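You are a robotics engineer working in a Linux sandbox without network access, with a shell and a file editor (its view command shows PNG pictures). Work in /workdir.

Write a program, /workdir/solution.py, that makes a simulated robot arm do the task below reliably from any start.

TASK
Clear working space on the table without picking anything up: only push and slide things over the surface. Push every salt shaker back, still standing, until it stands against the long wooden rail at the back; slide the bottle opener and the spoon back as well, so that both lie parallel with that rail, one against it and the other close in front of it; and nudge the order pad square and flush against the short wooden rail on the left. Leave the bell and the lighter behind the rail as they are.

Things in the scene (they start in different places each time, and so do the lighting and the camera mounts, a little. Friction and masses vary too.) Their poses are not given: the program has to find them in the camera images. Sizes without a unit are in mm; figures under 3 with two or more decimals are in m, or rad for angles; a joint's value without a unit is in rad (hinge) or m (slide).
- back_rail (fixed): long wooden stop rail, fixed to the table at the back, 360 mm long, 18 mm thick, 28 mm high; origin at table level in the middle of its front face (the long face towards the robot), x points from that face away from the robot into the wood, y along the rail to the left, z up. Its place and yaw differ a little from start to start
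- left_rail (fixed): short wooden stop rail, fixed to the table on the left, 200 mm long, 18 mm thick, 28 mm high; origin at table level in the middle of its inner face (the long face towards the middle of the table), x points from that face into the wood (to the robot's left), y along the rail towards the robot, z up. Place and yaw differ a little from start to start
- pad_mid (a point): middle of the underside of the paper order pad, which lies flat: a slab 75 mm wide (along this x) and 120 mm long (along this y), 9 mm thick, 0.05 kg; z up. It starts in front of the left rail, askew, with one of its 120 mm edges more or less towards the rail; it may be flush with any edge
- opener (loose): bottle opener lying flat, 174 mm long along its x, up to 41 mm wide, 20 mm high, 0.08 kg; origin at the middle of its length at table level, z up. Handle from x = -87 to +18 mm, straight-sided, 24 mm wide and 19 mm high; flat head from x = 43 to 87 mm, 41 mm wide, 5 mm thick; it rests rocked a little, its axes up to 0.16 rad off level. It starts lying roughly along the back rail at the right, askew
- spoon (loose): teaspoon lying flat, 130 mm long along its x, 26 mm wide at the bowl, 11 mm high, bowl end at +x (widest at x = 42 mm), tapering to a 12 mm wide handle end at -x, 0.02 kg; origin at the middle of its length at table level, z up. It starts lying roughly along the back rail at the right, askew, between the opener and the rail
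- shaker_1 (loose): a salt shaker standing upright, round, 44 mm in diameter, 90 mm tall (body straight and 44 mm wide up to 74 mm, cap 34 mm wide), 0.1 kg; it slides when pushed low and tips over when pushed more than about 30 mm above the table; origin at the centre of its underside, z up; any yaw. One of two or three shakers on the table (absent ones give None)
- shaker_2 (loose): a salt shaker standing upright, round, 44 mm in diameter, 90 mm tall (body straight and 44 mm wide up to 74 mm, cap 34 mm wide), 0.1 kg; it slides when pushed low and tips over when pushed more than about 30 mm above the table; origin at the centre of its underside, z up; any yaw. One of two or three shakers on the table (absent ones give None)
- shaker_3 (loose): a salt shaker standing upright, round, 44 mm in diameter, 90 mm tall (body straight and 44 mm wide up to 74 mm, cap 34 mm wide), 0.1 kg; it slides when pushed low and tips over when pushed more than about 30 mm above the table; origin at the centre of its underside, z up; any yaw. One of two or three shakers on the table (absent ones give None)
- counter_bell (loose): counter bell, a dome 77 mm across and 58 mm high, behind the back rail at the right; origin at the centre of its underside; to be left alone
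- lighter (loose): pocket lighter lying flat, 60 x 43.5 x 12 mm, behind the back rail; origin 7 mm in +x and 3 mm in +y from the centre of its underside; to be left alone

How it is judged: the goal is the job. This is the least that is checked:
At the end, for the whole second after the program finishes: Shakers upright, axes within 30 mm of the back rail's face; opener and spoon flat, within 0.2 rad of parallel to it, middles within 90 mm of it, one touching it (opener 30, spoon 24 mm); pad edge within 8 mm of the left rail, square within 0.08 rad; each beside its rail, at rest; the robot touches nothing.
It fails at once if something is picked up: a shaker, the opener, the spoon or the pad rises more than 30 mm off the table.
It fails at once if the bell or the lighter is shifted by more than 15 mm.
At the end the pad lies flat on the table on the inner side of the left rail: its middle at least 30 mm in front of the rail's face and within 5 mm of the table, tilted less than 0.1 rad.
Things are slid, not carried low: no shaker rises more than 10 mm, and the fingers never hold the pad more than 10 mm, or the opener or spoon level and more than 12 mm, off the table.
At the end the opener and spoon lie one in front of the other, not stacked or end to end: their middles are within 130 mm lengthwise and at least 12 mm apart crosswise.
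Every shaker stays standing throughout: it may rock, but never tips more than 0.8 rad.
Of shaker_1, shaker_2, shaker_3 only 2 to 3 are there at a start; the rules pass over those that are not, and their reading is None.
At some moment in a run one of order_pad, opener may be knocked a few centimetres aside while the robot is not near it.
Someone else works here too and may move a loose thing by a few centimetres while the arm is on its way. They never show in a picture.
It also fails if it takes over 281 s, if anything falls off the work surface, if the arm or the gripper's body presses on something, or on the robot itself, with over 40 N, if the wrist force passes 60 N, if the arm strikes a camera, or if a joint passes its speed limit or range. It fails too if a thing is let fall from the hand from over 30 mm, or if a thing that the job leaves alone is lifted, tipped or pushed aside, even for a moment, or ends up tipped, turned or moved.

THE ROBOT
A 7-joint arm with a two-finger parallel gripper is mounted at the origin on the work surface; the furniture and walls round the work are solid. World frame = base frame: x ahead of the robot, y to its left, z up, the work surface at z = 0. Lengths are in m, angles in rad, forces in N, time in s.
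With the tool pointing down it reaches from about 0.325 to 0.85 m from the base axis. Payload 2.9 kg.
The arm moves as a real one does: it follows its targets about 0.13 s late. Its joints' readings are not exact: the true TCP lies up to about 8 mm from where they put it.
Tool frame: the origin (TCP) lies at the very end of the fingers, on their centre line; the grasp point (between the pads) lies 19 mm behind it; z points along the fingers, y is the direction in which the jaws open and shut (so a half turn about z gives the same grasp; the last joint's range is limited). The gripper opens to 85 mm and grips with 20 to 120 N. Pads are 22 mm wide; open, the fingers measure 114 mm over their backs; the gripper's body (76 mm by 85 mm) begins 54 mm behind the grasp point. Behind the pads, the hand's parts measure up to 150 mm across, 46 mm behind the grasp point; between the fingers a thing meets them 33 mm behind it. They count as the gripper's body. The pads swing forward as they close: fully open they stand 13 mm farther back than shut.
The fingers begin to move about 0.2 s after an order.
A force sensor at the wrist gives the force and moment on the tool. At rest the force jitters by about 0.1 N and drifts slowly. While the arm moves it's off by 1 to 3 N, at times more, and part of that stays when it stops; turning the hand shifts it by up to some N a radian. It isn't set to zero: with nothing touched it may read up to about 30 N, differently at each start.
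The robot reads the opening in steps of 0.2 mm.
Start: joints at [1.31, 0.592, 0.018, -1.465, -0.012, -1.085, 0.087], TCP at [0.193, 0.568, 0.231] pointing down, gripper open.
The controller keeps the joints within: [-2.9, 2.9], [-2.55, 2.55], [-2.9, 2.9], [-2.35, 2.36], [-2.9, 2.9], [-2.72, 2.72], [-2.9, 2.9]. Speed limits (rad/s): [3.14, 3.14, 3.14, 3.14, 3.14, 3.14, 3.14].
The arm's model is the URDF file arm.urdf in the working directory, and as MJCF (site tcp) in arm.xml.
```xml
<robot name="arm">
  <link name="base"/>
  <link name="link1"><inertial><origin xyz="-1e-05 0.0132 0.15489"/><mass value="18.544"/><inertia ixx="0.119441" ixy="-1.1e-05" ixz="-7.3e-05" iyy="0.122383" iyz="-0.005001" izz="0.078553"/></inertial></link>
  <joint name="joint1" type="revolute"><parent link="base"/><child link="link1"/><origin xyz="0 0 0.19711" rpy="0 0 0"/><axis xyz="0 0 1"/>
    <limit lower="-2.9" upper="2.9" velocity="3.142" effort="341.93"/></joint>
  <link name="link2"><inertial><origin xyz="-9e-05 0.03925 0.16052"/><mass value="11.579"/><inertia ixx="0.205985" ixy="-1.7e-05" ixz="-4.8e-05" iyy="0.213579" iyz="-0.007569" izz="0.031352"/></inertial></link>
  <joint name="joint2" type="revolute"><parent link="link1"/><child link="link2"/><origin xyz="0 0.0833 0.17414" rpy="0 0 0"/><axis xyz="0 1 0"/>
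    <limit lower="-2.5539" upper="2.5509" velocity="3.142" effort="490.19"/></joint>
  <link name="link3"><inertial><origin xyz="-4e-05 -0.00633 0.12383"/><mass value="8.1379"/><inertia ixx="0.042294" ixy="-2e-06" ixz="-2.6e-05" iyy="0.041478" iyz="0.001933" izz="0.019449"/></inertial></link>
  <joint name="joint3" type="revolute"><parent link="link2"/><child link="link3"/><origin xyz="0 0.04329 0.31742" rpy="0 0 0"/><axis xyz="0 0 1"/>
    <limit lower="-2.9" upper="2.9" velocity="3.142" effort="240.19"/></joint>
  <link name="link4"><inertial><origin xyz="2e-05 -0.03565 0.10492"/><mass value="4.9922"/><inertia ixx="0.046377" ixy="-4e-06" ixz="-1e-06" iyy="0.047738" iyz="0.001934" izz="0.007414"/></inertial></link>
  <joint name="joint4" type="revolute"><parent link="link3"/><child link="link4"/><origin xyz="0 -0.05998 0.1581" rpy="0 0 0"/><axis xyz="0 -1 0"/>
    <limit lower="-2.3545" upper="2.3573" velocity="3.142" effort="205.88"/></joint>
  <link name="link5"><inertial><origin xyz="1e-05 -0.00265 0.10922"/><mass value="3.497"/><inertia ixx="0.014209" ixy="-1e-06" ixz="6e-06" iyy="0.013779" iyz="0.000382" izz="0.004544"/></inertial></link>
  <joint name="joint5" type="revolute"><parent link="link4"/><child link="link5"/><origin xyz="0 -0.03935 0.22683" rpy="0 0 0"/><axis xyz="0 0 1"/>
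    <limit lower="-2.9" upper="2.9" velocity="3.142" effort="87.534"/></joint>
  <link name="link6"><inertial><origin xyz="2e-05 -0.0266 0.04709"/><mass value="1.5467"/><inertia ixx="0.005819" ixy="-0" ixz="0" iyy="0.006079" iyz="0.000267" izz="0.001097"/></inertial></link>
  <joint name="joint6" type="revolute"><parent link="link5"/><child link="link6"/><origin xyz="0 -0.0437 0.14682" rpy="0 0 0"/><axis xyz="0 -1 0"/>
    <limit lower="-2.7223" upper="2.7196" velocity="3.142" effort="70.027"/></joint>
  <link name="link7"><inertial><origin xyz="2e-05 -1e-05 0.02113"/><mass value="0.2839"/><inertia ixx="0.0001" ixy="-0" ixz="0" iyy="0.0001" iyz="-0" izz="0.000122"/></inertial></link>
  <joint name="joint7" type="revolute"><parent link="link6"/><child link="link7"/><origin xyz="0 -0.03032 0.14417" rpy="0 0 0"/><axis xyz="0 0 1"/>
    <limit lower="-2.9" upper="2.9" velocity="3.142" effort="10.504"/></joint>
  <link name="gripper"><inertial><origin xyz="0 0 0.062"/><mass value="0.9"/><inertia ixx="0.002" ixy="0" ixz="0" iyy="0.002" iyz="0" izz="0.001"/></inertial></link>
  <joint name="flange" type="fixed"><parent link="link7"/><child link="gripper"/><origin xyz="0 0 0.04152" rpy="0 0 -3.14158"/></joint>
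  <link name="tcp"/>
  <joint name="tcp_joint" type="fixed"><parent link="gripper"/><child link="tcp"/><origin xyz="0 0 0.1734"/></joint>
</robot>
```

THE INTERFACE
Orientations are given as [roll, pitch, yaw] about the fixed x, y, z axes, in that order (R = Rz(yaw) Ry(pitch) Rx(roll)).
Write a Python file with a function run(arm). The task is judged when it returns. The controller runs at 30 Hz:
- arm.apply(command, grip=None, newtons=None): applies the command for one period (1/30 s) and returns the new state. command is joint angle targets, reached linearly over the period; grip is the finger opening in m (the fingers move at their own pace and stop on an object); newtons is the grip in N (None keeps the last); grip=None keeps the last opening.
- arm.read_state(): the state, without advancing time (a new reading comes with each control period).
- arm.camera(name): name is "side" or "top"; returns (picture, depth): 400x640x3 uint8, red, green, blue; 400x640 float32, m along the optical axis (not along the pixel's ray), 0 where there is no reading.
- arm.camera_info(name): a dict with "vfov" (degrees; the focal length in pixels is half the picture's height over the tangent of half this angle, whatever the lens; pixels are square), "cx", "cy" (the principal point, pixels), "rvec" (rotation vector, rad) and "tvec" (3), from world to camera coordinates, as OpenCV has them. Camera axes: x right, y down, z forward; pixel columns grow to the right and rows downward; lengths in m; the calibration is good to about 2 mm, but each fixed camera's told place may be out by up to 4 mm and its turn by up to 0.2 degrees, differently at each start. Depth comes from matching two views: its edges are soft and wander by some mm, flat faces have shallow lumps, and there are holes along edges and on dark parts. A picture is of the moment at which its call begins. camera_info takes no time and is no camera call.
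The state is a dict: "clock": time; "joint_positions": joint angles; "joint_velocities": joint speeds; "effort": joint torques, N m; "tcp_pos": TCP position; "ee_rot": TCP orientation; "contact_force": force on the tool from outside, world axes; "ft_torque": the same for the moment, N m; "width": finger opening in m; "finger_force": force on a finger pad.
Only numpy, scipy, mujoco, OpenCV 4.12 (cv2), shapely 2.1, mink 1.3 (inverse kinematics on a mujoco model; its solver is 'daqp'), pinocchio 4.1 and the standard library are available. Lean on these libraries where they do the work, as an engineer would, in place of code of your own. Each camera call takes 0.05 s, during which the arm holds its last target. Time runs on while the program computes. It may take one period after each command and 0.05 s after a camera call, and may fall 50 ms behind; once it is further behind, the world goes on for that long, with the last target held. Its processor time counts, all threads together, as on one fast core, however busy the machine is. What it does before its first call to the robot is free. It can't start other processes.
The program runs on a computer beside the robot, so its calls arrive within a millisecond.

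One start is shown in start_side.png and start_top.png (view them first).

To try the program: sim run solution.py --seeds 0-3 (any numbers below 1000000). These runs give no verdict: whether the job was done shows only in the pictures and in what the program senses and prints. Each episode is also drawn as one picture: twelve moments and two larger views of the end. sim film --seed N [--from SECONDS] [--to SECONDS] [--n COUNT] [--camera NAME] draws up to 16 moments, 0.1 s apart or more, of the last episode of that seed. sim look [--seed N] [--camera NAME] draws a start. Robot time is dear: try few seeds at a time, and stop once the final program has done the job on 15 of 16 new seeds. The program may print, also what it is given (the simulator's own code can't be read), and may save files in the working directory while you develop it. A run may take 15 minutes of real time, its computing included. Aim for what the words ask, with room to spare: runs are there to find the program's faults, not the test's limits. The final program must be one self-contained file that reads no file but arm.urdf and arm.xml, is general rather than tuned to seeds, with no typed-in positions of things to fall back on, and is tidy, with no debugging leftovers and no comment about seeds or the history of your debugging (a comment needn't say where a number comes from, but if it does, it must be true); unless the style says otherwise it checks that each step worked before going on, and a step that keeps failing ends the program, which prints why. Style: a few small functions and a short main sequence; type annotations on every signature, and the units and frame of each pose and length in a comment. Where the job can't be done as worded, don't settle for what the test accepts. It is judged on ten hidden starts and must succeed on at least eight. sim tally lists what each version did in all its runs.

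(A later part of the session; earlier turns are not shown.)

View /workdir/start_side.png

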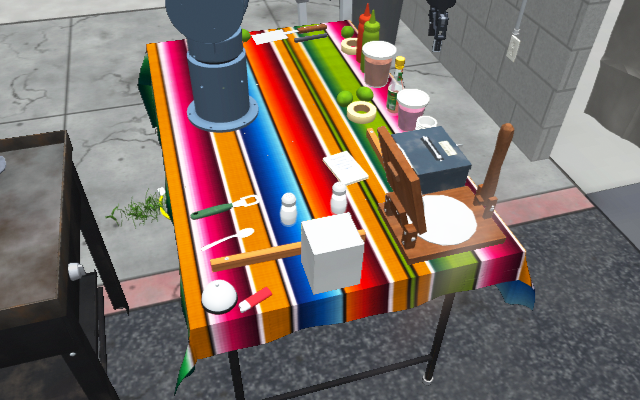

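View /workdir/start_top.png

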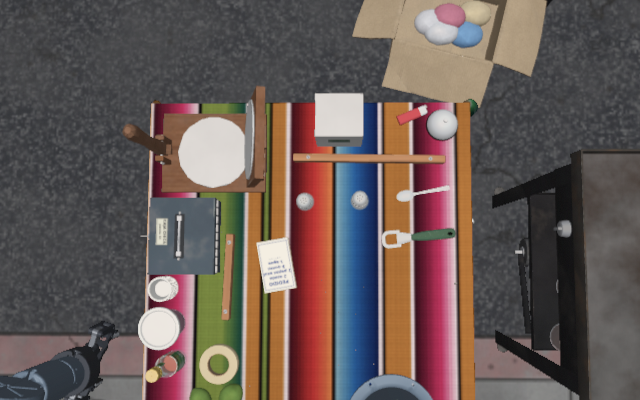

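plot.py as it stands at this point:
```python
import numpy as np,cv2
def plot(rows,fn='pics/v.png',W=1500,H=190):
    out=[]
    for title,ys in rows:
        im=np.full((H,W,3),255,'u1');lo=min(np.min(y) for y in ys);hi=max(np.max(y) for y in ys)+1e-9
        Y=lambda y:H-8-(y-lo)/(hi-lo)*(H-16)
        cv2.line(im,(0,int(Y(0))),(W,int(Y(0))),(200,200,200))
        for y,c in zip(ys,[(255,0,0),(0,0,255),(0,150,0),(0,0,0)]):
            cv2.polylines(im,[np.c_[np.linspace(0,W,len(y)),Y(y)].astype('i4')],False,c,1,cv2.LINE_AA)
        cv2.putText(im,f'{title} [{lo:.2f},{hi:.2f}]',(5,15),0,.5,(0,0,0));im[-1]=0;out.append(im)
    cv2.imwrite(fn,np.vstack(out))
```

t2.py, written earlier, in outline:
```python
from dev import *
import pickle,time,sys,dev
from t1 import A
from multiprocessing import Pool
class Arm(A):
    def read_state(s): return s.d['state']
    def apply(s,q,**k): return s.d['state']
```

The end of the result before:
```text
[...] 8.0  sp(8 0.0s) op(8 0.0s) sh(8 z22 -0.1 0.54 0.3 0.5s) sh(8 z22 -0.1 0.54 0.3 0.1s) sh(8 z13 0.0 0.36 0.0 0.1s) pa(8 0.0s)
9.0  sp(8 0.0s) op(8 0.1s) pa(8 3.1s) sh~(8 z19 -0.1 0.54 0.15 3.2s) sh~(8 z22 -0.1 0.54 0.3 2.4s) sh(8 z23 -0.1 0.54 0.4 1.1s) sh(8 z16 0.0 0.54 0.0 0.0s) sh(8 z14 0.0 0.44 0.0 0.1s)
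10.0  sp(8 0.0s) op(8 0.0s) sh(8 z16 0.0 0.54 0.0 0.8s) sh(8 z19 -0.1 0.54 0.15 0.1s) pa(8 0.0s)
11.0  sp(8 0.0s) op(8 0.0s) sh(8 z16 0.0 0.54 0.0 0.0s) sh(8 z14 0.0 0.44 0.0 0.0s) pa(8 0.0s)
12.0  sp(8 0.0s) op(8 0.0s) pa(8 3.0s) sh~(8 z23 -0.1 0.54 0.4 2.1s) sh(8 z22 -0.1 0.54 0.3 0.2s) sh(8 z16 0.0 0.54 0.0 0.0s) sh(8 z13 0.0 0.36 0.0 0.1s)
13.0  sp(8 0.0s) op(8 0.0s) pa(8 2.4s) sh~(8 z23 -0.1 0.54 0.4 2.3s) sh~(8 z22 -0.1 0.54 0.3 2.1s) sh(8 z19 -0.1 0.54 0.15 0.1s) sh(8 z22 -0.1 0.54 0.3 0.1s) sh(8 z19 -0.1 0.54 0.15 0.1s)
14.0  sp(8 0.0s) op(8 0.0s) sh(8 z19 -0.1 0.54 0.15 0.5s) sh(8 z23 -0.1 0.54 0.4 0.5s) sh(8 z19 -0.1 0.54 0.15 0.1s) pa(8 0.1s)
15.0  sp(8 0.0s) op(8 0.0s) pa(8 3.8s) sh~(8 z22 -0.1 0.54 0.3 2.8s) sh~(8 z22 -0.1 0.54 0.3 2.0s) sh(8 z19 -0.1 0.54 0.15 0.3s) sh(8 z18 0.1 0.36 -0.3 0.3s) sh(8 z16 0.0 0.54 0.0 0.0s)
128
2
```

```bash
cd /workdir; mkdir -p logs; cat >> dbg.py <<'E'


_run=run
def run(arm):
    import pickle
    L=[];P=[];cmd=Hand.command;ft=globals()['find_things']
    def command(s,j,st):
        cmd(s,j,st);L.append(np.r_[s.state['clock'],st,s.state['tcp_pos']-s.offset+st[:3]-tool_pose(st)[0],s.state['contact_force'],s.state['width'],j])
    def find(v,b,l):
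        P.append(v.rgb.astype('u1'));return ft(v,b,l)
    Hand.command=command;globals()['find_things']=find
    n='%06d'%(arm.camera_info('top')['tvec'][2]*1e8%1e6);print('log',n)
    try:_run(arm)
    finally: pickle.dump((np.array(L),P),open(f'logs/{n}.pk','wb'))
E
cat part1.py part2.py dbg.py > dev.py; time sim run dev.py --seeds 0-1
```

```text
seed 0: ran (120.98 s, 14.75 s of it while the program computed)
  peaks (forces smoothed over 0.04 s; joint_speed as a share of its limit): {'wrist_N': 13.56, 'joint_speed': 0.45}; upsets: ['order_pad knocked at 49.5 s']
  printed:
    log 088997
        op 99.8 -135 -0.153 | pa 59.2 7 -0.469 | sh 112.4 12 0.000 | sh 80.9 78 0.000 | sh 80.4 150 0.000 | sp 48.7 -118 0.000
        calib [-0. -0. -1.] 2.0 [0. 0. 0.]
        calib [ 1. -0.  0.] -8.4 [ 0.     0.    -0.002]
        calib [0. 1. 0.] -2.6 [-0.0084  0.0004 -0.002 ]
        op 100.0 -135 -0.153 | pa 59.2 7 -0.469 | sh 112.4 12 0.000 | sh 80.9 78 0.000 | sh 80.3 150 0.000 | sp 48.7 -118 0.000
        plan spoon [ 0.525 -0.053  0.002  0.084  0.     0.     0.057] 0.014 0.008
        changed px 0
        changed px 0
        calib [-0. -0. -1.] -0.6 [-0.0085 -0.0022 -0.002 ]
        changed px 0
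        felt at 2.9
    34 s, spoon: felt the rail
        op 100.0 -135 -0.153 | pa 59.2 7 -0.470 | sh 112.4 12 0.000 | sh 80.9 78 0.000 | sh 80.4 150 0.000 | sp -2.9 -111 0.066
        plan opener [ 0.428 -0.062  0.002 -0.111  0.     0.     0.084] 0.014 0.008
        changed px 0
        changed px 0
        calib [-0. -0. -1.] -0.4 [-0.0085 -0.0022 -0.0014]
        changed px 0
    48 s, opener: pushed
        op 1.0 -119 0.008 | pa 48.1 71 -0.473 | sh 112.4 12 0.000 | sh 80.9 78 0.000 | sh 80.3 150 0.000 | sp -2.9 -111 0.066
        plan pad [0.267 0.258 0.002 1.121 0.    0.    0.076] 0.008 0.008
        changed px 0
        changed px 0
        calib [-0. -0. -1.] -0.3 [-0.0085 -0.0022 -0.001 ]
        changed px 0
        felt at -6.0
    65 s, pad: felt the rail
        op 1.0 -119 0.008 | pa 0.1 56 -0.001 | sh 112.4 12 0.000 | sh 80.9 78 0.000 | sh 80.3 150 0.000 | sp -2.9 -111 0.066
        plan shaker [ 0.488  0.213  0.022 -0.35   0.54   0.3    0.024] 0.012 0.008
        changed px 0
        changed px 0
        changed px 0
    81 s, shaker: pushed
        op 1.0 -119 0.008 | pa 0.1 56 -0.001 | sh 112.4 12 0.000 | sh 80.9 78 0.000 | sh 27.7 142 0.000 | sp -2.9 -111 0.066
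        plan shaker [ 0.483  0.138  0.019 -0.2    0.54   0.15   0.024] 0.012 0.008
        changed px 0
        changed px 0
        changed px 0
    95 s, shaker: pushed
        op 1.0 -119 0.008 | pa 0.1 56 -0.002 | sh 112.4 12 0.000 | sh 32.3 79 0.000 | sh 27.6 142 0.000 | sp -2.9 -111 0.066
        plan shaker [ 0.448  0.074  0.017 -0.2    0.44   0.15   0.024] 0.012 0.008
        changed px 0
        changed px 0
        changed px 0
    112 s, shaker: pushed
        op 1.0 -119 0.008 | pa 0.1 56 -0.001 | sh 19.8 4 0.000 | sh 32.3 79 0.000 | sh 27.6 142 0.000 | sp -2.9 -111 0.066
        plan shaker [ 0.54   0.056  0.016  0.1    0.36  -0.15   0.024] 0.012 0.008
        changed px 0
        changed px 0
        changed px 0
    Stopped: the arm cannot reach [0.552 0.058 0.019].
seed 1: ran (123.08 s, 6.88 s of it while the program computed)
  peaks (forces smoothed over 0.04 s; joint_speed as a share of its limit): {'wrist_N': 12.91, 'joint_speed': 0.45}; upsets: ['opener knocked at 49.7 s']
  printed:
    log 131147
        op 124.9 -120 -0.082 | pa 99.3 -11 0.042 | sh 63.1 15 0.000 | sh 94.3 152 -0.000 | sp 66.0 -124 -0.190
        calib [-0. -0. -1.] 2.0 [0. 0. 0.]
        calib [1. 0. 0.] -3.9 [ 0.     0.    -0.002]
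        calib [-0.  1.  0.] -8.9 [-0.0039 -0.0002 -0.002 ]
        op 125.1 -120 -0.081 | pa 99.3 -11 0.042 | sh 63.2 15 0.000 | sh 94.2 152 -0.000 | sp 66.0 -125 -0.190
        plan spoon [ 0.512 -0.052  0.002 -0.011  0.     0.     0.057] 0.014 0.008
        changed px 0
        changed px 0
        calib [-0. -0. -1.] -0.6 [-0.0035 -0.0091 -0.002 ]
        changed px 0
        felt at 1.4
    33 s, spoon: felt the rail
        op 125.0 -120 -0.081 | pa 99.2 -11 0.042 | sh 63.2 15 0.000 | sh 94.3 152 -0.000 | sp -2.5 -110 0.060
        plan opener [ 0.406 -0.052  0.002  0.056  0.     0.     0.084] 0.014 0.008
        changed px 0
        changed px 0
        calib [-0. -0. -1.] -0.5 [-0.0035 -0.0091 -0.0014]
        changed px 0
    49 s, opener: pushed
        op 21.3 -87 -0.169 | pa 99.3 -11 0.042 | sh 64.3 19 -0.000 | sh 94.2 152 -0.000 | sp -2.5 -110 0.060
        plan opener [ 0.511 -0.029  0.002 -0.122  0.     0.     0.071] 0.014 0.008
        changed px 0
        changed px 0
        calib [-0. -0. -1.] 0.5 [-0.0035 -0.0091 -0.0009]
        changed px 21
    59 s, opener: something moved
        op 21.3 -87 -0.170 | pa 99.2 -11 0.042 | sh 64.1 18 -0.000 | sh 94.2 152 -0.000 | sp -2.5 -110 0.060
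        plan opener [ 0.511 -0.029  0.002 -0.122  0.     0.     0.071] 0.014 0.008
        changed px 0
        changed px 0
        calib [-0. -0. -1.] 0.0 [-0.0035 -0.0091 -0.0013]
        changed px 15
    72 s, opener: pushed
        op 0.5 -94 0.002 | pa 99.3 -11 0.042 | sh 64.0 18 -0.000 | sh 94.2 152 -0.000 | sp -2.5 -110 0.060
        plan shaker [0.451 0.211 0.016 0.045 0.54  0.    0.024] 0.012 0.008
        changed px 0
        changed px 0
        changed px 0
    87 s, shaker: rail not felt
        op 0.5 -94 0.002 | pa 99.3 -11 0.042 | sh 64.0 18 -0.000 | sh -1.0 160 -0.000 | sp -2.5 -110 0.060
        plan shaker [ 0.487  0.082  0.019 -0.105  0.54   0.15   0.024] 0.012 0.008
        changed px 0
        changed px 0
        changed px 0
    102 s, shaker: rail not felt
        op 0.5 -94 0.002 | pa 99.2 -11 0.042 | sh 0.2 30 -0.000 | sh -0.7 160 -0.000 | sp -2.5 -110 0.060
        plan pad [0.344 0.203 0.002 1.605 0.    0.    0.076] 0.014 0.008
        changed px 0
        changed px 0
        calib [-0. -0. -1.] -0.8 [-0.0035 -0.0091 -0.0014]
        changed px 0
        felt at -2.7
    119 s, pad: felt the rail
        op 0.5 -94 0.002 | pa 0.3 -7 0.002 | sh 0.3 30 -0.000 | sh -0.7 160 -0.000 | sp -2.5 -110 0.060
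    Done: everything is in place.
seed 0 drawn, picture: /workdir/pics/film_48_0.png
seed 1 drawn, picture: /workdir/pics/film_48_1.png
2 run

real	2m27.926s
user	0m0.031s
sys	0m0.000s
```

```bash
cd /workdir; cat > pl.py <<'E'
import sys,pickle
from plot import *
L,P=pickle.load(open(f'logs/{sys.argv[1]}.pk','rb'));R=[]
for w in sys.argv[2:]:
    a,b=map(float,w.split('-'));i=np.where((L[:,0]>a)&(L[:,0]<b))[0];M=L[i]
    R+=[(w+' z cmd,meas',[np.minimum(M[:,3],.03)*1e3,np.minimum(M[:,10],.03)*1e3]),('xy err',list(np.clip(M[:,8:10]-L[i-4,1:3],-.01,.01).T*1e3)),('F',list((M[:,11:14]-M[0,11:14]).T))]
plot(R,H=150)
E
python pl.py 131147 26-33 40-49 80-87 111-119; python - <<'E'
import pickle,numpy as np,cv2
T=[pickle.load(open(f'logs/{n}.pk','rb'))[1][-1][110:330,200:480,::-1] for n in('088997','131147')]
cv2.imwrite('pics/e.png',cv2.resize(np.hstack(T),None,fx=3,fy=3,interpolation=cv2.INTER_CUBIC))
L=pickle.load(open(f'logs/088997.pk','rb'))[0];print(L[-40::6,-7:].round(3))
E
sim film --seed 1 --from 93 --to 102 --n 9 --camera side
```

View /workdir/pics/v.png

View /workdir/pics/e.png

```text
[[-0.091  0.688  0.24  -2.28  -0.     0.172 -0.004]
 [-0.089  0.701  0.237 -2.275 -0.     0.179 -0.006]
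 [-0.088  0.706  0.236 -2.273  0.     0.182 -0.007]
 [-0.088  0.706  0.236 -2.271 -0.     0.181 -0.007]
 [-0.087  0.708  0.236 -2.26  -0.     0.172 -0.007]
 [-0.04   0.728  0.197 -2.289  0.     0.286  0.049]
 [ 0.06   0.774  0.114 -2.323  0.     0.458  0.147]]
picture: /workdir/pics/part_0_1.png
```

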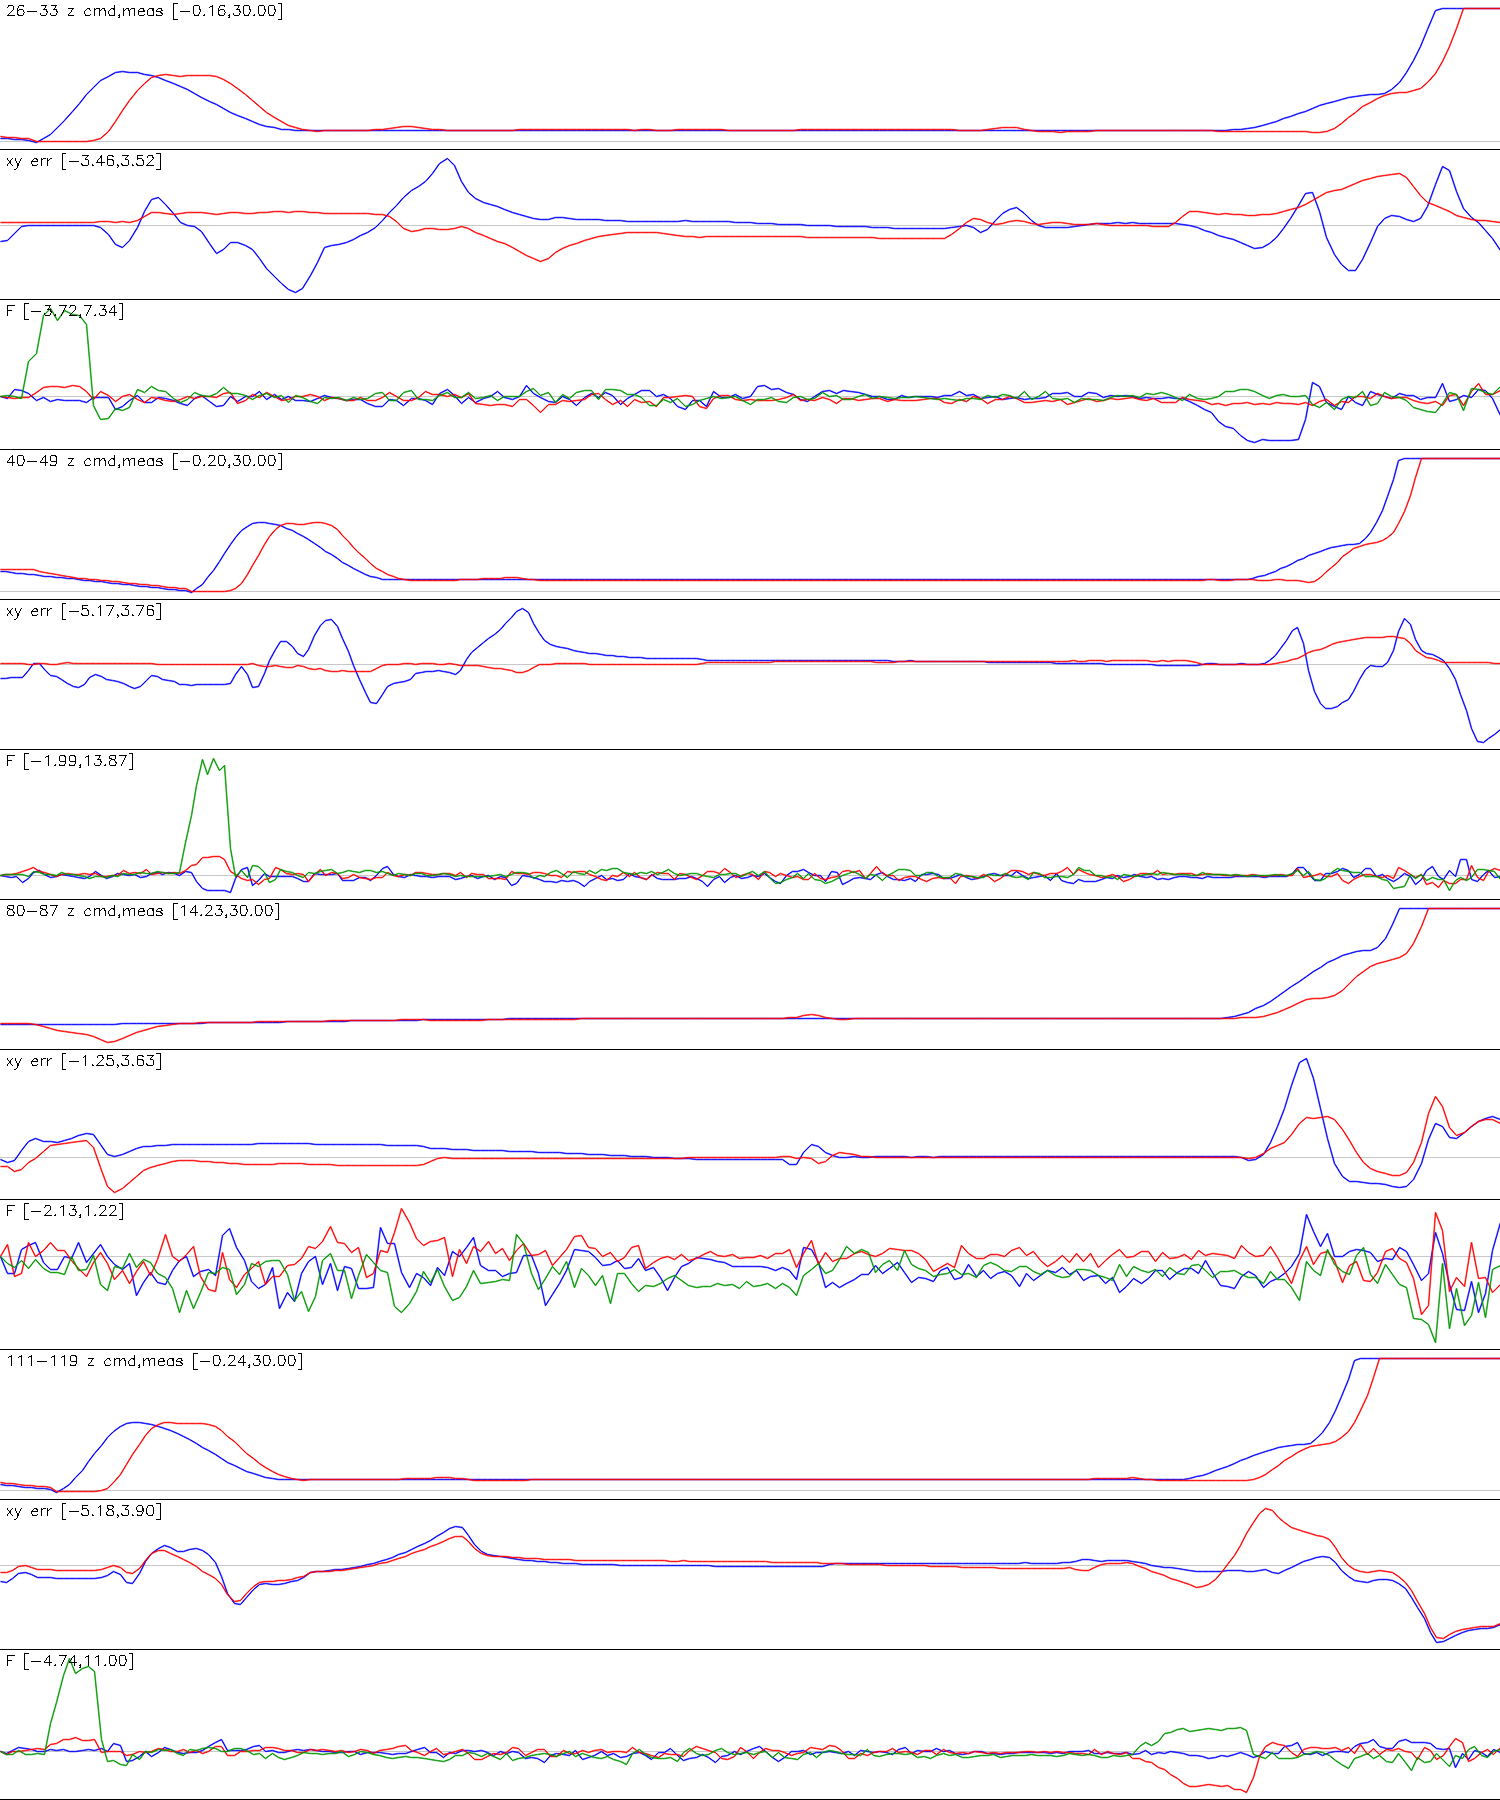

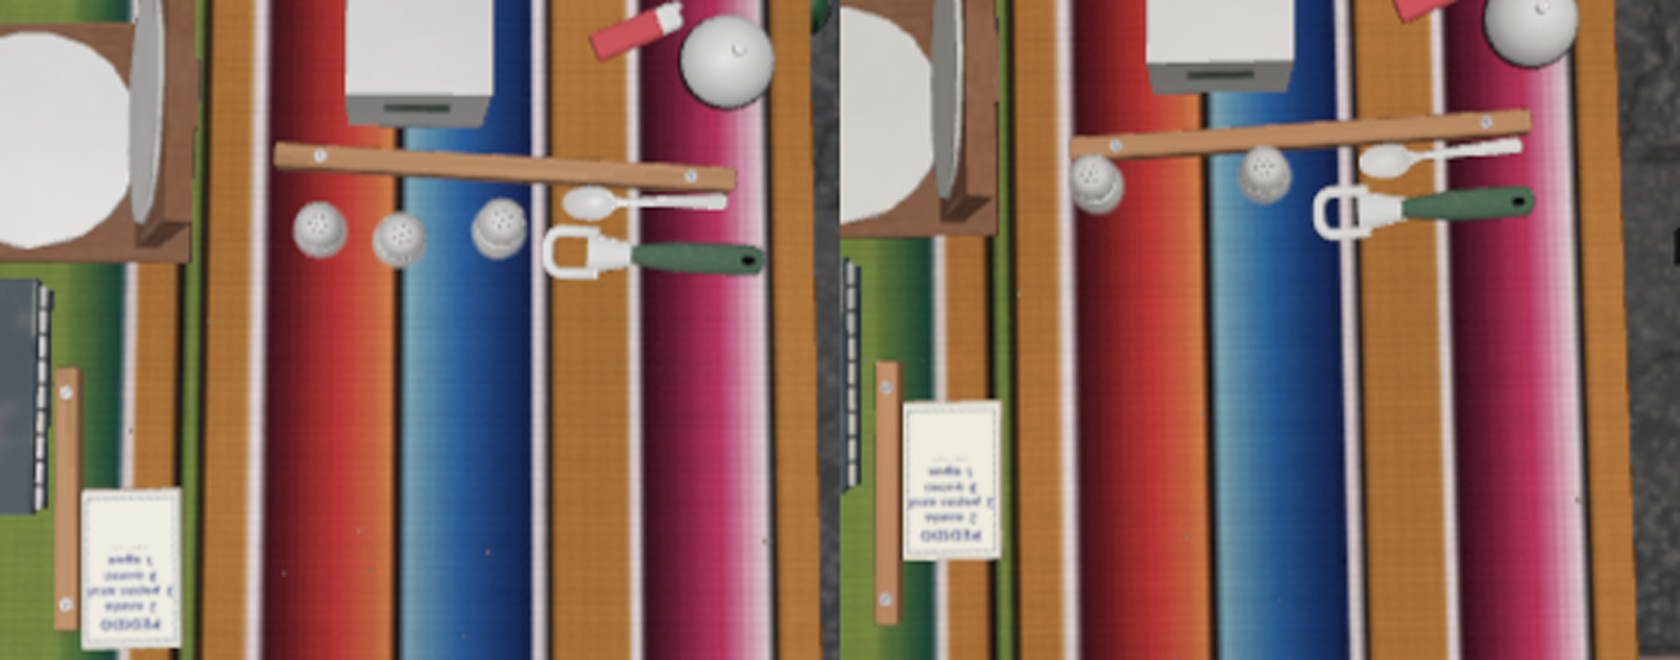

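```bash
cd /workdir; python - <<'E'
import pickle,numpy as np
np.set_printoptions(suppress=True,linewidth=200,precision=2)
L=pickle.load(open(f'logs/131147.pk','rb'))[0]
for a,b in (79,86.3),(96,101.3):
  M=L[(L[:,0]>a)&(L[:,0]<b)]
  for r in M[::6]: print(round(r[0],1),r[1:4]*1e3,r[8:11]*1e3,r[11:14]-M[0,11:14],r[14]*1e3)
E
sim film --seed 1 --from 82 --to 86.5 --n 6 --camera top
```

View /workdir/pics/part_0_1.png

```text
79.0 [440.69 210.74  30.33] [439.59 210.8   34.47] [0. 0. 0.] 24.069
79.2 [442.5  210.82  24.68] [439.43 208.13  28.75] [-1.13 -1.11 -0.1 ] 24.069
79.4 [444.2 210.9  19.4] [442.59 209.99  22.22] [-0.46  0.48 -0.12] 24.069
79.6 [445.12 210.94  16.52] [444.35 210.47  17.72] [ 0.01 -0.42  0.3 ] 24.069
79.9 [445.21 210.94  16.31] [445.21 210.59  16.43] [-0.1  -0.22  0.09] 24.069
80.1 [446.29 210.99  16.31] [445.23 210.62  16.38] [-0.46  0.34 -0.11] 24.069
80.3 [448.95 211.11  16.31] [447.58 211.45  15.77] [-0.35  0.39 -0.33] 24.069
80.5 [453.1  211.31  16.33] [451.03 211.55  14.88] [ 0.06 -0.1   0.1 ] 24.069
80.7 [458.61 211.61  16.37] [455.11 210.73  15.32] [-1.   -0.32 -0.2 ] 24.069
80.9 [465.27 211.96  16.43] [461.2  211.61  16.39] [-0.13 -0.08 -1.33] 24.069
81.1 [472.87 212.37  16.49] [468.21 211.91  16.51] [ 0.49  0.14 -0.21] 24.069
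81.3 [481.15 212.81  16.56] [476.07 212.27  16.6 ] [-0.73 -0.66 -0.06] 24.069
81.5 [489.82 213.28  16.64] [484.51 212.74  16.68] [-0.15  0.31 -1.31] 24.069
81.7 [498.59 213.75  16.71] [493.22 213.16  16.74] [-0.34  0.16 -0.99] 24.069
81.9 [507.16 214.21  16.78] [501.94 213.61  16.81] [ 0.29  0.64 -1.18] 24.069
82.1 [515.25 214.64  16.85] [510.26 214.32  16.76] [-0.3   0.45 -0.25] 24.069
82.3 [522.56 215.03  16.91] [518.05 214.74  16.81] [-0.25  0.17 -0.61] 24.069
82.5 [528.86 215.37  16.96] [525.01 215.12  16.88] [-0.01  0.36  0.38] 24.069
82.7 [533.93 215.64  17.  ] [530.86 215.44  16.93] [-0.37  0.23 -0.07] 24.069
82.9 [537.6  215.84  17.03] [535.41 215.7   16.98] [-0.24  0.16 -1.1 ] 24.069
83.1 [539.74 215.95  17.05] [538.51 215.87  17.01] [-0.31 -0.11 -0.67] 24.069
83.3 [540.3  215.98  17.06] [540.05 215.97  17.03] [-0.05 -0.   -0.7 ] 24.069
83.5 [540.3  215.98  17.06] [540.23 216.    17.03] [-0.27  0.01 -0.72] 24.069
83.7 [541.1  216.02  17.06] [540.24 216.02  17.05] [-0.31  0.11 -0.6 ] 24.069
83.9 [542.3  216.07  17.06] [541.69 215.9   17.13] [-0.8   0.15 -0.37] 24.069
84.1 [543.5  216.13  17.06] [542.72 216.12  16.98] [-0.49  0.11  0.17] 24.069
84.3 [544.7  216.18  17.06] [543.93 216.15  17.  ] [-0.67  0.2  -0.14] 24.069
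84.5 [545.9  216.23  17.06] [545.13 216.21  17.02] [-0.59 -0.22 -0.26] 24.069
84.7 [547.1  216.29  17.06] [546.33 216.26  17.03] [-0.45  0.1  -0.15] 24.069
84.9 [548.3  216.34  17.06] [547.53 216.31  17.03] [-0.5  -0.04 -0.39] 24.069
85.1 [549.5  216.4   17.06] [548.74 216.37  17.04] [-0.62 -0.09 -0.25] 24.069
85.3 [550.69 216.45  17.06] [549.93 216.41  17.04] [-0.78  0.03 -0.44] 24.069
85.5 [551.89 216.5   17.06] [551.13 216.46  17.04] [-0.61 -0.01 -0.21] 24.069
85.7 [553.09 216.56  17.06] [552.34 216.52  17.04] [-0.42  0.13 -0.46] 24.069
85.9 [551.69 216.49  18.12] [553.15 216.55  17.17] [-0.51  0.05 -0.45] 24.069
86.1 [546.85 216.28  21.36] [553.75 217.69  18.84] [ 0.05 -0.04 -1.02] 24.069
86.3 [542.34 216.08  24.36] [544.41 217.24  20.27] [-0.02 -0.61 -0.31] 24.069
96.0 [483.34  82.06  19.07] [482.09  82.48  18.98] [0. 0. 0.] 24.069
96.2 [487.24  81.65  19.07] [485.29  82.62  18.24] [-0.67 -0.35 -0.33] 24.069
96.4 [492.78  82.24  19.14] [488.88  81.21  17.06] [-1.61 -0.23  0.37] 24.069
96.6 [499.7   83.    19.23] [493.88  80.54  18.04] [-0.85 -0.03  0.17] 24.069
96.8 [507.55  83.87  19.33] [501.24  81.53  18.75] [-0.8  -0.65 -0.62] 24.069
97.0 [515.82  84.79  19.43] [510.13  83.42  19.2 ] [-1.59  0.03 -0.13] 24.069
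97.2 [523.95  85.69  19.54] [518.73  84.7   19.48] [-0.52 -0.69 -0.79] 24.069
97.4 [531.4   86.51  19.63] [526.77  85.71  19.66] [-0.07 -0.13 -0.29] 24.069
97.6 [537.69  87.2   19.71] [533.89  86.53  19.79] [-0.78  0.02  0.76] 24.069
97.8 [542.38  87.72  19.77] [539.63  87.15  19.88] [-0.52  0.02 -1.05] 24.069
98.0 [545.18  88.03  19.8 ] [543.64  87.59  19.93] [-0.58 -0.22  0.03] 24.069
98.2 [545.92  88.11  19.81] [545.66  87.8   19.95] [-0.37 -0.8   0.09] 24.069
98.4 [545.92  88.11  19.81] [545.88  87.89  19.9 ] [-0.37 -0.66  0.08] 24.069
98.6 [546.72  88.14  19.81] [545.89  87.88  19.91] [-0.38 -0.68  0.09] 24.069
98.8 [547.92  88.2   19.81] [548.03  88.58  20.07] [-0.77 -0.66 -0.51] 24.069
99.0 [549.12  88.25  19.81] [549.94  89.94  20.72] [-0.47 -0.41  0.03] 24.069
99.2 [550.32  88.3   19.81] [550.56  89.42  20.31] [-1.05 -0.65 -0.09] 24.069
99.4 [551.51  88.36  19.81] [551.16  88.82  19.97] [-0.46 -0.29  0.1 ] 24.069
99.6 [552.71  88.41  19.81] [552.12  88.6   19.86] [-0.12 -0.39  0.01] 24.069
99.8 [553.91  88.47  19.81] [553.2   88.5   19.82] [-0.53 -0.27  0.05] 24.069
100.0 [555.11  88.52  19.81] [554.36  88.53  19.79] [-0.21 -0.35 -0.22] 24.069
100.2 [556.31  88.57  19.81] [555.56  88.57  19.79] [-0.26 -0.62 -0.02] 24.069
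100.4 [557.51  88.63  19.81] [556.75  88.62  19.78] [-0.77 -0.52 -0.03] 24.069
100.6 [558.71  88.68  19.81] [557.95  88.68  19.78] [-0.54 -0.7  -0.04] 24.069
100.8 [557.31  88.62  20.88] [558.79  88.74  19.94] [-0.34 -0.67 -0.18] 24.069
101.0 [552.47  88.4   24.11] [559.14  89.44  21.26] [-0.5  -0.32 -0.62] 24.069
101.2 [547.96  88.2   27.12] [549.41  87.95  22.53] [-0.28  0.4   0.84] 24.069
picture: /workdir/pics/part_1_1.png
```

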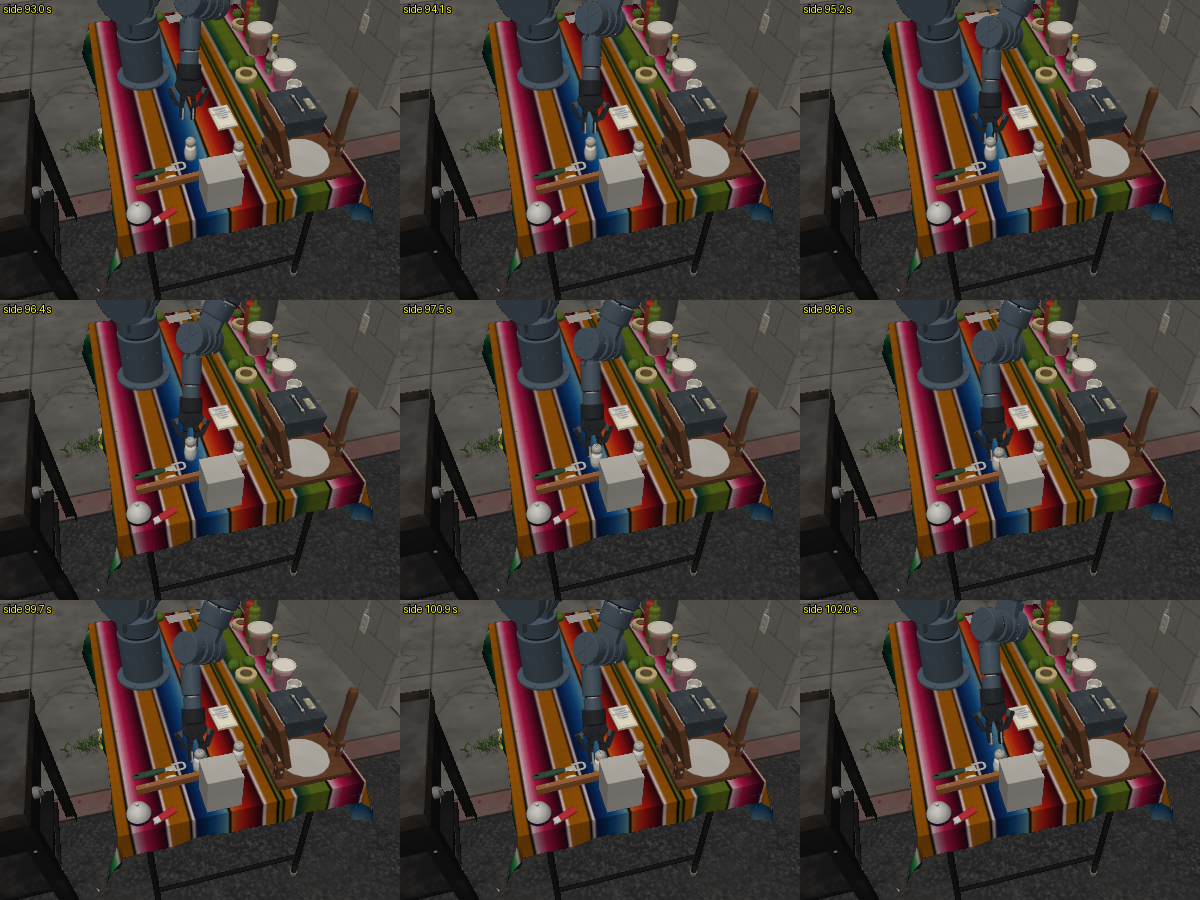

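```bash
cd /workdir; cat > t5.py <<'E'
from t2 import *
np.set_printoptions(suppress=True,precision=2)
def cmp(n,lg):
    arm=Arm(pickle.load(open(f'data/{n:03d}.pk','rb')));v=View(arm,'top');c=cue_images(v)
    b=find_rail(v,c,.36,0)
    L=pickle.load(open(f'logs/{lg}.pk','rb'))[0];m=(L[:,5]>.2)&(L[:,3]<.024);lab,k=ndimage.label(m)
    for j in range(1,k+1):
        M=L[lab==j];r=M[M[:,1].argmax()];p=r[1:3]-notch_stance(r[5],r[6])[0]*ahead(r[4])[:2]
        print(r[0].round(),(relative(b,np.r_[p,0])*[-1e3,1e3,0]-[22,0,0]),r[4:7])
cmp(0,'088997');cmp(1,'131147')
for n in range(16):
    arm=Arm(pickle.load(open(f'data/{n:03d}.pk','rb')));v=View(arm,'top');c=cue_images(v);o=[]
    for Ln,yaw in (.36,0),(.2,np.pi/2):
        b=find_rail(v,c,Ln,yaw)
        for sg in -1,1:
            ys=np.arange(-.008,.008,.0002);pr=np.mean([[v.sample(ch,place(b,np.c_[ys*0+x,sg*(Ln/2+ys)]),.028) for ch in v.rgb.transpose(2,0,1)] for x in (.006,.009,.012)],0)
            g=ndimage.gaussian_filter1d(np.linalg.norm(np.gradient(pr,axis=1),axis=0),4);o.append(ys[g.argmax()]*1e3)
    print(np.array(o))
E
python t5.py
```

```text
79.0 [ 21.39 137.59   0.  ] [-0.13  0.57  0.3 ]
93.0 [26.94 91.95  0.  ] [-0.1   0.57  0.15]
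110.0 [14.99 -2.8   0.  ] [-0.07  0.56  0.15]
120.0 [8.73 4.76 0.  ] [-0.01  0.52 -0.15]
86.0 [ -8.02 153.    -0.  ] [0.04 0.58 0.  ]
101.0 [-8. 25. -0.] [0.04 0.58 0.15]
[-0.6  7.8 -1.4 -1. ]
[-1.2 -0.2 -1.2 -0.6]
[ 0.4 -0.2 -0.4 -0.2]
[-1.2 -0.2 -0.8 -0.2]
[ 4.8 -4.6 -1.2 -0.2]
[-0.6 -0.  -0.4 -0.8]
[-0.  -0.2 -0.4 -0. ]
[ 1.2  0.4 -1.  -0.4]
[-0.  -0.  -0.6 -0.2]
[-0.6  5.8 -1.2 -0.8]
[-0.6 -0.  -0.8 -0.2]
[-1.2  4.4 -0.4 -0.6]
[-0.2 -0.2 -0.  -0. ]
[ 0.6 -0.  -1.  -0.2]
[-1.  -0.  -1.  -0.2]
[ 0.8  0.8 -0.8  0.4]
```

```bash
cd /workdir; cat part1.py part2.py > exp.py; cat >> exp.py <<'E'
def run(arm):
    top = View(arm, "top");cues = cue_images(top)
    back, left = find_rail(top, cues, BACK_LENGTH, 0.0), find_rail(top, cues, LEFT_LENGTH, np.pi / 2)
    hand=Hand(arm);hand.swing(PARK);calibrate_on_rail(hand,back)
    def probe(fr,x,y,z,turn,bk,lf,op,name):
        c=np.array([*place(fr,[x,y]),z,fr[2]+turn,bk,lf,op]);d=ahead(c[3]);s=c-.012*d
        hand.swing(at_height(s,.13));hand.follow(s,.1);f=hand.feel(d,.026,.01)
        print(name,None if f is None else round((f-c[:3])@d[:3]*1e3,1))
        if bk and op: cv2.imwrite('pics/lean.png',cv2.resize(arm.camera('top')[0][60:260,300:560,::-1],None,fx=4,fy=4,interpolation=cv2.INTER_CUBIC))
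        hand.follow(s,.06);hand.follow(at_height(s,.13),.2)
    probe(back,0,-.15,.019,0,.57,0,.024,'face lean open')
    probe(back,0,-.15,.019,0,.3,0,0,'face lean .3')
    probe(back,0,.1,.019,0,0,0,0,'face vertical y=.1')
    probe(back,.009,-.18,.019,np.pi/2,.5,0,0,'end lean')
    probe(left,0,.08,.019,0,0,0,0,'left vertical')
    probe(left,0,.08,.019,0,.5,0,0,'left lean')
E
sim run exp.py --seeds 0-2
```

```text
seed 0: stopped at 35.62 s: the program stopped with an error, or used up its computing time (35.62 s, 0.22 s of it while the program computed)
  peaks (forces smoothed over 0.04 s; joint_speed as a share of its limit): {'wrist_N': 11.39, 'joint_speed': 0.45}
  printed:
    Traceback (most recent call last):
      File "/workdir/exp.py", line 690, in run
        probe(back,.009,-.18,.019,np.pi/2,.5,0,0,'end lean')
        ~~~~~^^^^^^^^^^^^^^^^^^^^^^^^^^^^^^^^^^^^^^^^^^^^^^^
      File "/workdir/exp.py", line 683, in probe
        hand.swing(at_height(s,.13));hand.follow(s,.1);f=hand.feel(d,.026,.01)
        ~~~~~~~~~~^^^^^^^^^^^^^^^^^^
      File "/workdir/exp.py", line 346, in swing
        raise Failure(f"the arm cannot reach {np.round(stance[:3], 3)}")
    program.Failure: the arm cannot reach [ 0.6   -0.141  0.13 ]
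        calib [-0. -0. -1.] 2.0 [0. 0. 0.]
        calib [ 1. -0.  0.] -8.4 [ 0.     0.    -0.002]
        calib [0. 1. 0.] -2.6 [-0.0084  0.0004 -0.002 ]
    face lean open 2.0
    face lean .3 1.1
    face vertical y=.1 1.8
seed 1: stopped at 35.34 s: the program stopped with an error, or used up its computing time (35.34 s, 0.21 s of it while the program computed)
  peaks (forces smoothed over 0.04 s; joint_speed as a share of its limit): {'wrist_N': 11.49, 'joint_speed': 0.45}
  printed:
    Traceback (most recent call last):
      File "/workdir/exp.py", line 690, in run
        probe(back,.009,-.18,.019,np.pi/2,.5,0,0,'end lean')
        ~~~~~^^^^^^^^^^^^^^^^^^^^^^^^^^^^^^^^^^^^^^^^^^^^^^^
      File "/workdir/exp.py", line 683, in probe
        hand.swing(at_height(s,.13));hand.follow(s,.1);f=hand.feel(d,.026,.01)
        ~~~~~~~~~~^^^^^^^^^^^^^^^^^^
      File "/workdir/exp.py", line 346, in swing
        raise Failure(f"the arm cannot reach {np.round(stance[:3], 3)}")
    program.Failure: the arm cannot reach [ 0.61  -0.126  0.13 ]
        calib [-0. -0. -1.] 2.0 [0. 0. 0.]
        calib [1. 0. 0.] -3.9 [ 0.     0.    -0.002]
        calib [-0.  1.  0.] -8.9 [-0.0039 -0.0002 -0.002 ]
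    face lean open 1.9
    face lean .3 1.0
    face vertical y=.1 1.9
seed 2: stopped at 35.43 s: the program stopped with an error, or used up its computing time (35.43 s, 0.19 s of it while the program computed)
  peaks (forces smoothed over 0.04 s; joint_speed as a share of its limit): {'wrist_N': 9.88, 'joint_speed': 0.45}
  printed:
    Traceback (most recent call last):
      File "/workdir/exp.py", line 690, in run
        probe(back,.009,-.18,.019,np.pi/2,.5,0,0,'end lean')
        ~~~~~^^^^^^^^^^^^^^^^^^^^^^^^^^^^^^^^^^^^^^^^^^^^^^^
      File "/workdir/exp.py", line 683, in probe
        hand.swing(at_height(s,.13));hand.follow(s,.1);f=hand.feel(d,.026,.01)
        ~~~~~~~~~~^^^^^^^^^^^^^^^^^^
      File "/workdir/exp.py", line 346, in swing
        raise Failure(f"the arm cannot reach {np.round(stance[:3], 3)}")
    program.Failure: the arm cannot reach [ 0.595 -0.139  0.13 ]
        calib [-0. -0. -1.] 1.9 [0. 0. 0.]
        calib [ 1. -0.  0.] -9.6 [ 0.      0.     -0.0019]
        calib [0. 1. 0.] -4.2 [-0.0096  0.0004 -0.0019]
    face lean open 2.0
    face lean .3 1.0
    face vertical y=.1 2.3
seed 0 drawn, picture: /workdir/pics/film_51_0.png
seed 1 drawn, picture: /workdir/pics/film_51_1.png
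seed 2 drawn, picture: /workdir/pics/film_51_2.png
3 run
```

View /workdir/pics/lean.png

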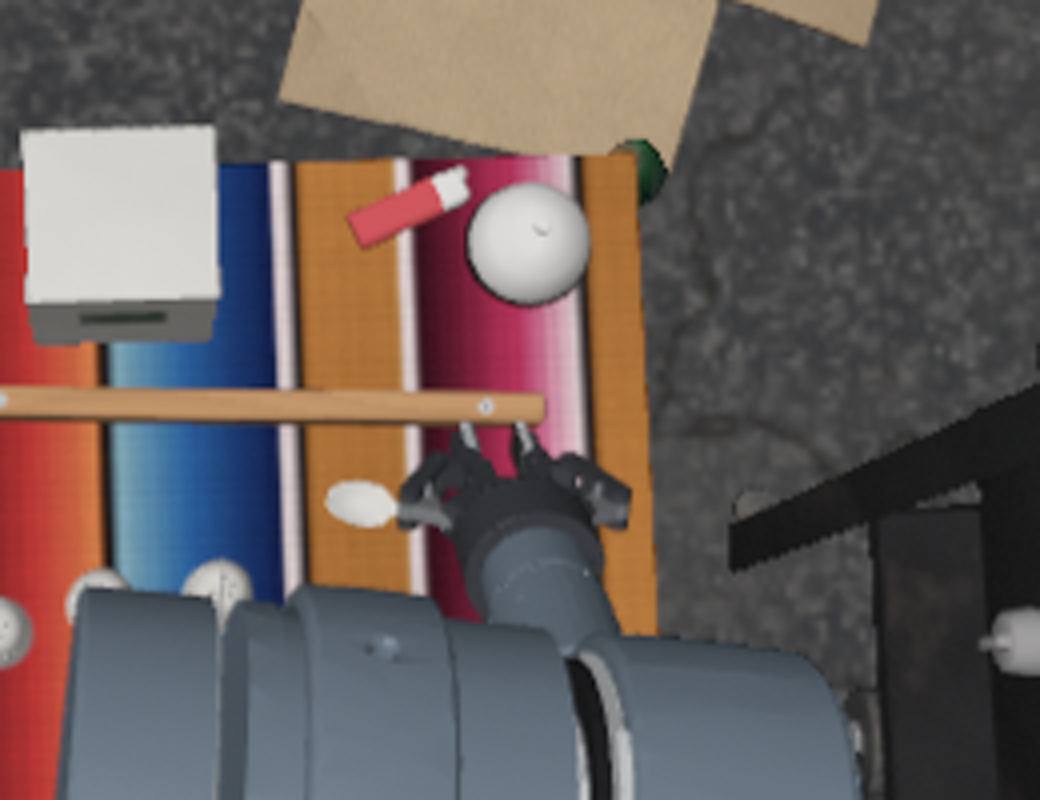

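```bash
cd /workdir; cat part1.py part2.py > exp.py; cat >> exp.py <<'E'
def run(arm):
    top = View(arm, "top");cues = cue_images(top)
    back, left = find_rail(top, cues, BACK_LENGTH, 0.0), find_rail(top, cues, LEFT_LENGTH, np.pi / 2)
    hand=Hand(arm);hand.swing(PARK);calibrate_on_rail(hand,back);T=[]
    for x,y,z,yaw,bk,lf in (.57,-.09,.03,0,.57,0),(.54,.06,.105,0,.5,0),(.53,.2,.105,0,.57,0),(.50,.14,.105,-.15,.54,.3),(.42,.2,.03,-.2,.36,0),(.43,.06,.105,-.15,.44,.15):
        s=np.array([x,y,z,yaw,bk,lf,.024])
        if z<.1 and y>0: s[2]=z=.105
        hand.swing(at_height(s,.14));hand.follow(s,.1);hand.rest(.5);v=View(arm,'top')
        m=hand.state['tcp_pos']-hand.offset+s[:3]-tool_pose(s)[0];R=tool_pose(s)[1]
        X,Y=np.meshgrid(m[0]+np.arange(.03,-.06,-.0002),m[1]+np.arange(.05,-.05,-.0002),indexing='ij');u=v.pixels(np.dstack([X,Y]),m[2]).astype('f4')
        im=cv2.remap(v.rgb.astype('u1')[...,::-1].copy(),u[...,0],u[...,1],cv2.INTER_CUBIC)
        for e in -.02,-.012,.012,.02:
            p=R[:,1]*e;cv2.circle(im,(int((.05-p[1])/.0002),int((.03-p[0])/.0002)),3,(0,255,0),-1)
        T.append(im);hand.follow(at_height(s,.14),.2)
    cv2.imwrite('pics/lean.png',np.vstack([np.hstack(T[:3]),np.hstack(T[3:])]))
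    def probe(fr,x,y,z,turn,bk,lf,op,name):
        c=np.array([*place(fr,[x,y]),z,fr[2]+turn,bk,lf,op]);d=ahead(c[3]);s=c-.014*d
        hand.swing(at_height(s,.13));hand.follow(s,.1);f=hand.feel(d,.026,.01)
        print(name,None if f is None else round((f-c[:3])@d[:3]*1e3,1))
        hand.follow(s,.06);hand.follow(at_height(s,.13),.2)
    probe(left,0,.0,.019,0,0,0,0,'left vertical')
E
sim run exp.py --seeds 1
```

View /workdir/pics/lean.png

```text
seed 1: ran (43.82 s, 0.3 s of it while the program computed)
  peaks (forces smoothed over 0.04 s; joint_speed as a share of its limit): {'wrist_N': 11.24, 'joint_speed': 0.45}; upsets: ['opener knocked at 41.4 s']
  printed:
        calib [-0. -0. -1.] 2.0 [0. 0. 0.]
        calib [1. 0. 0.] -3.9 [ 0.     0.    -0.002]
        calib [-0.  1.  0.] -8.9 [-0.0039 -0.0002 -0.002 ]
    left vertical -2.3
seed 1 drawn, picture: /workdir/pics/film_52_1.png
1 run
```

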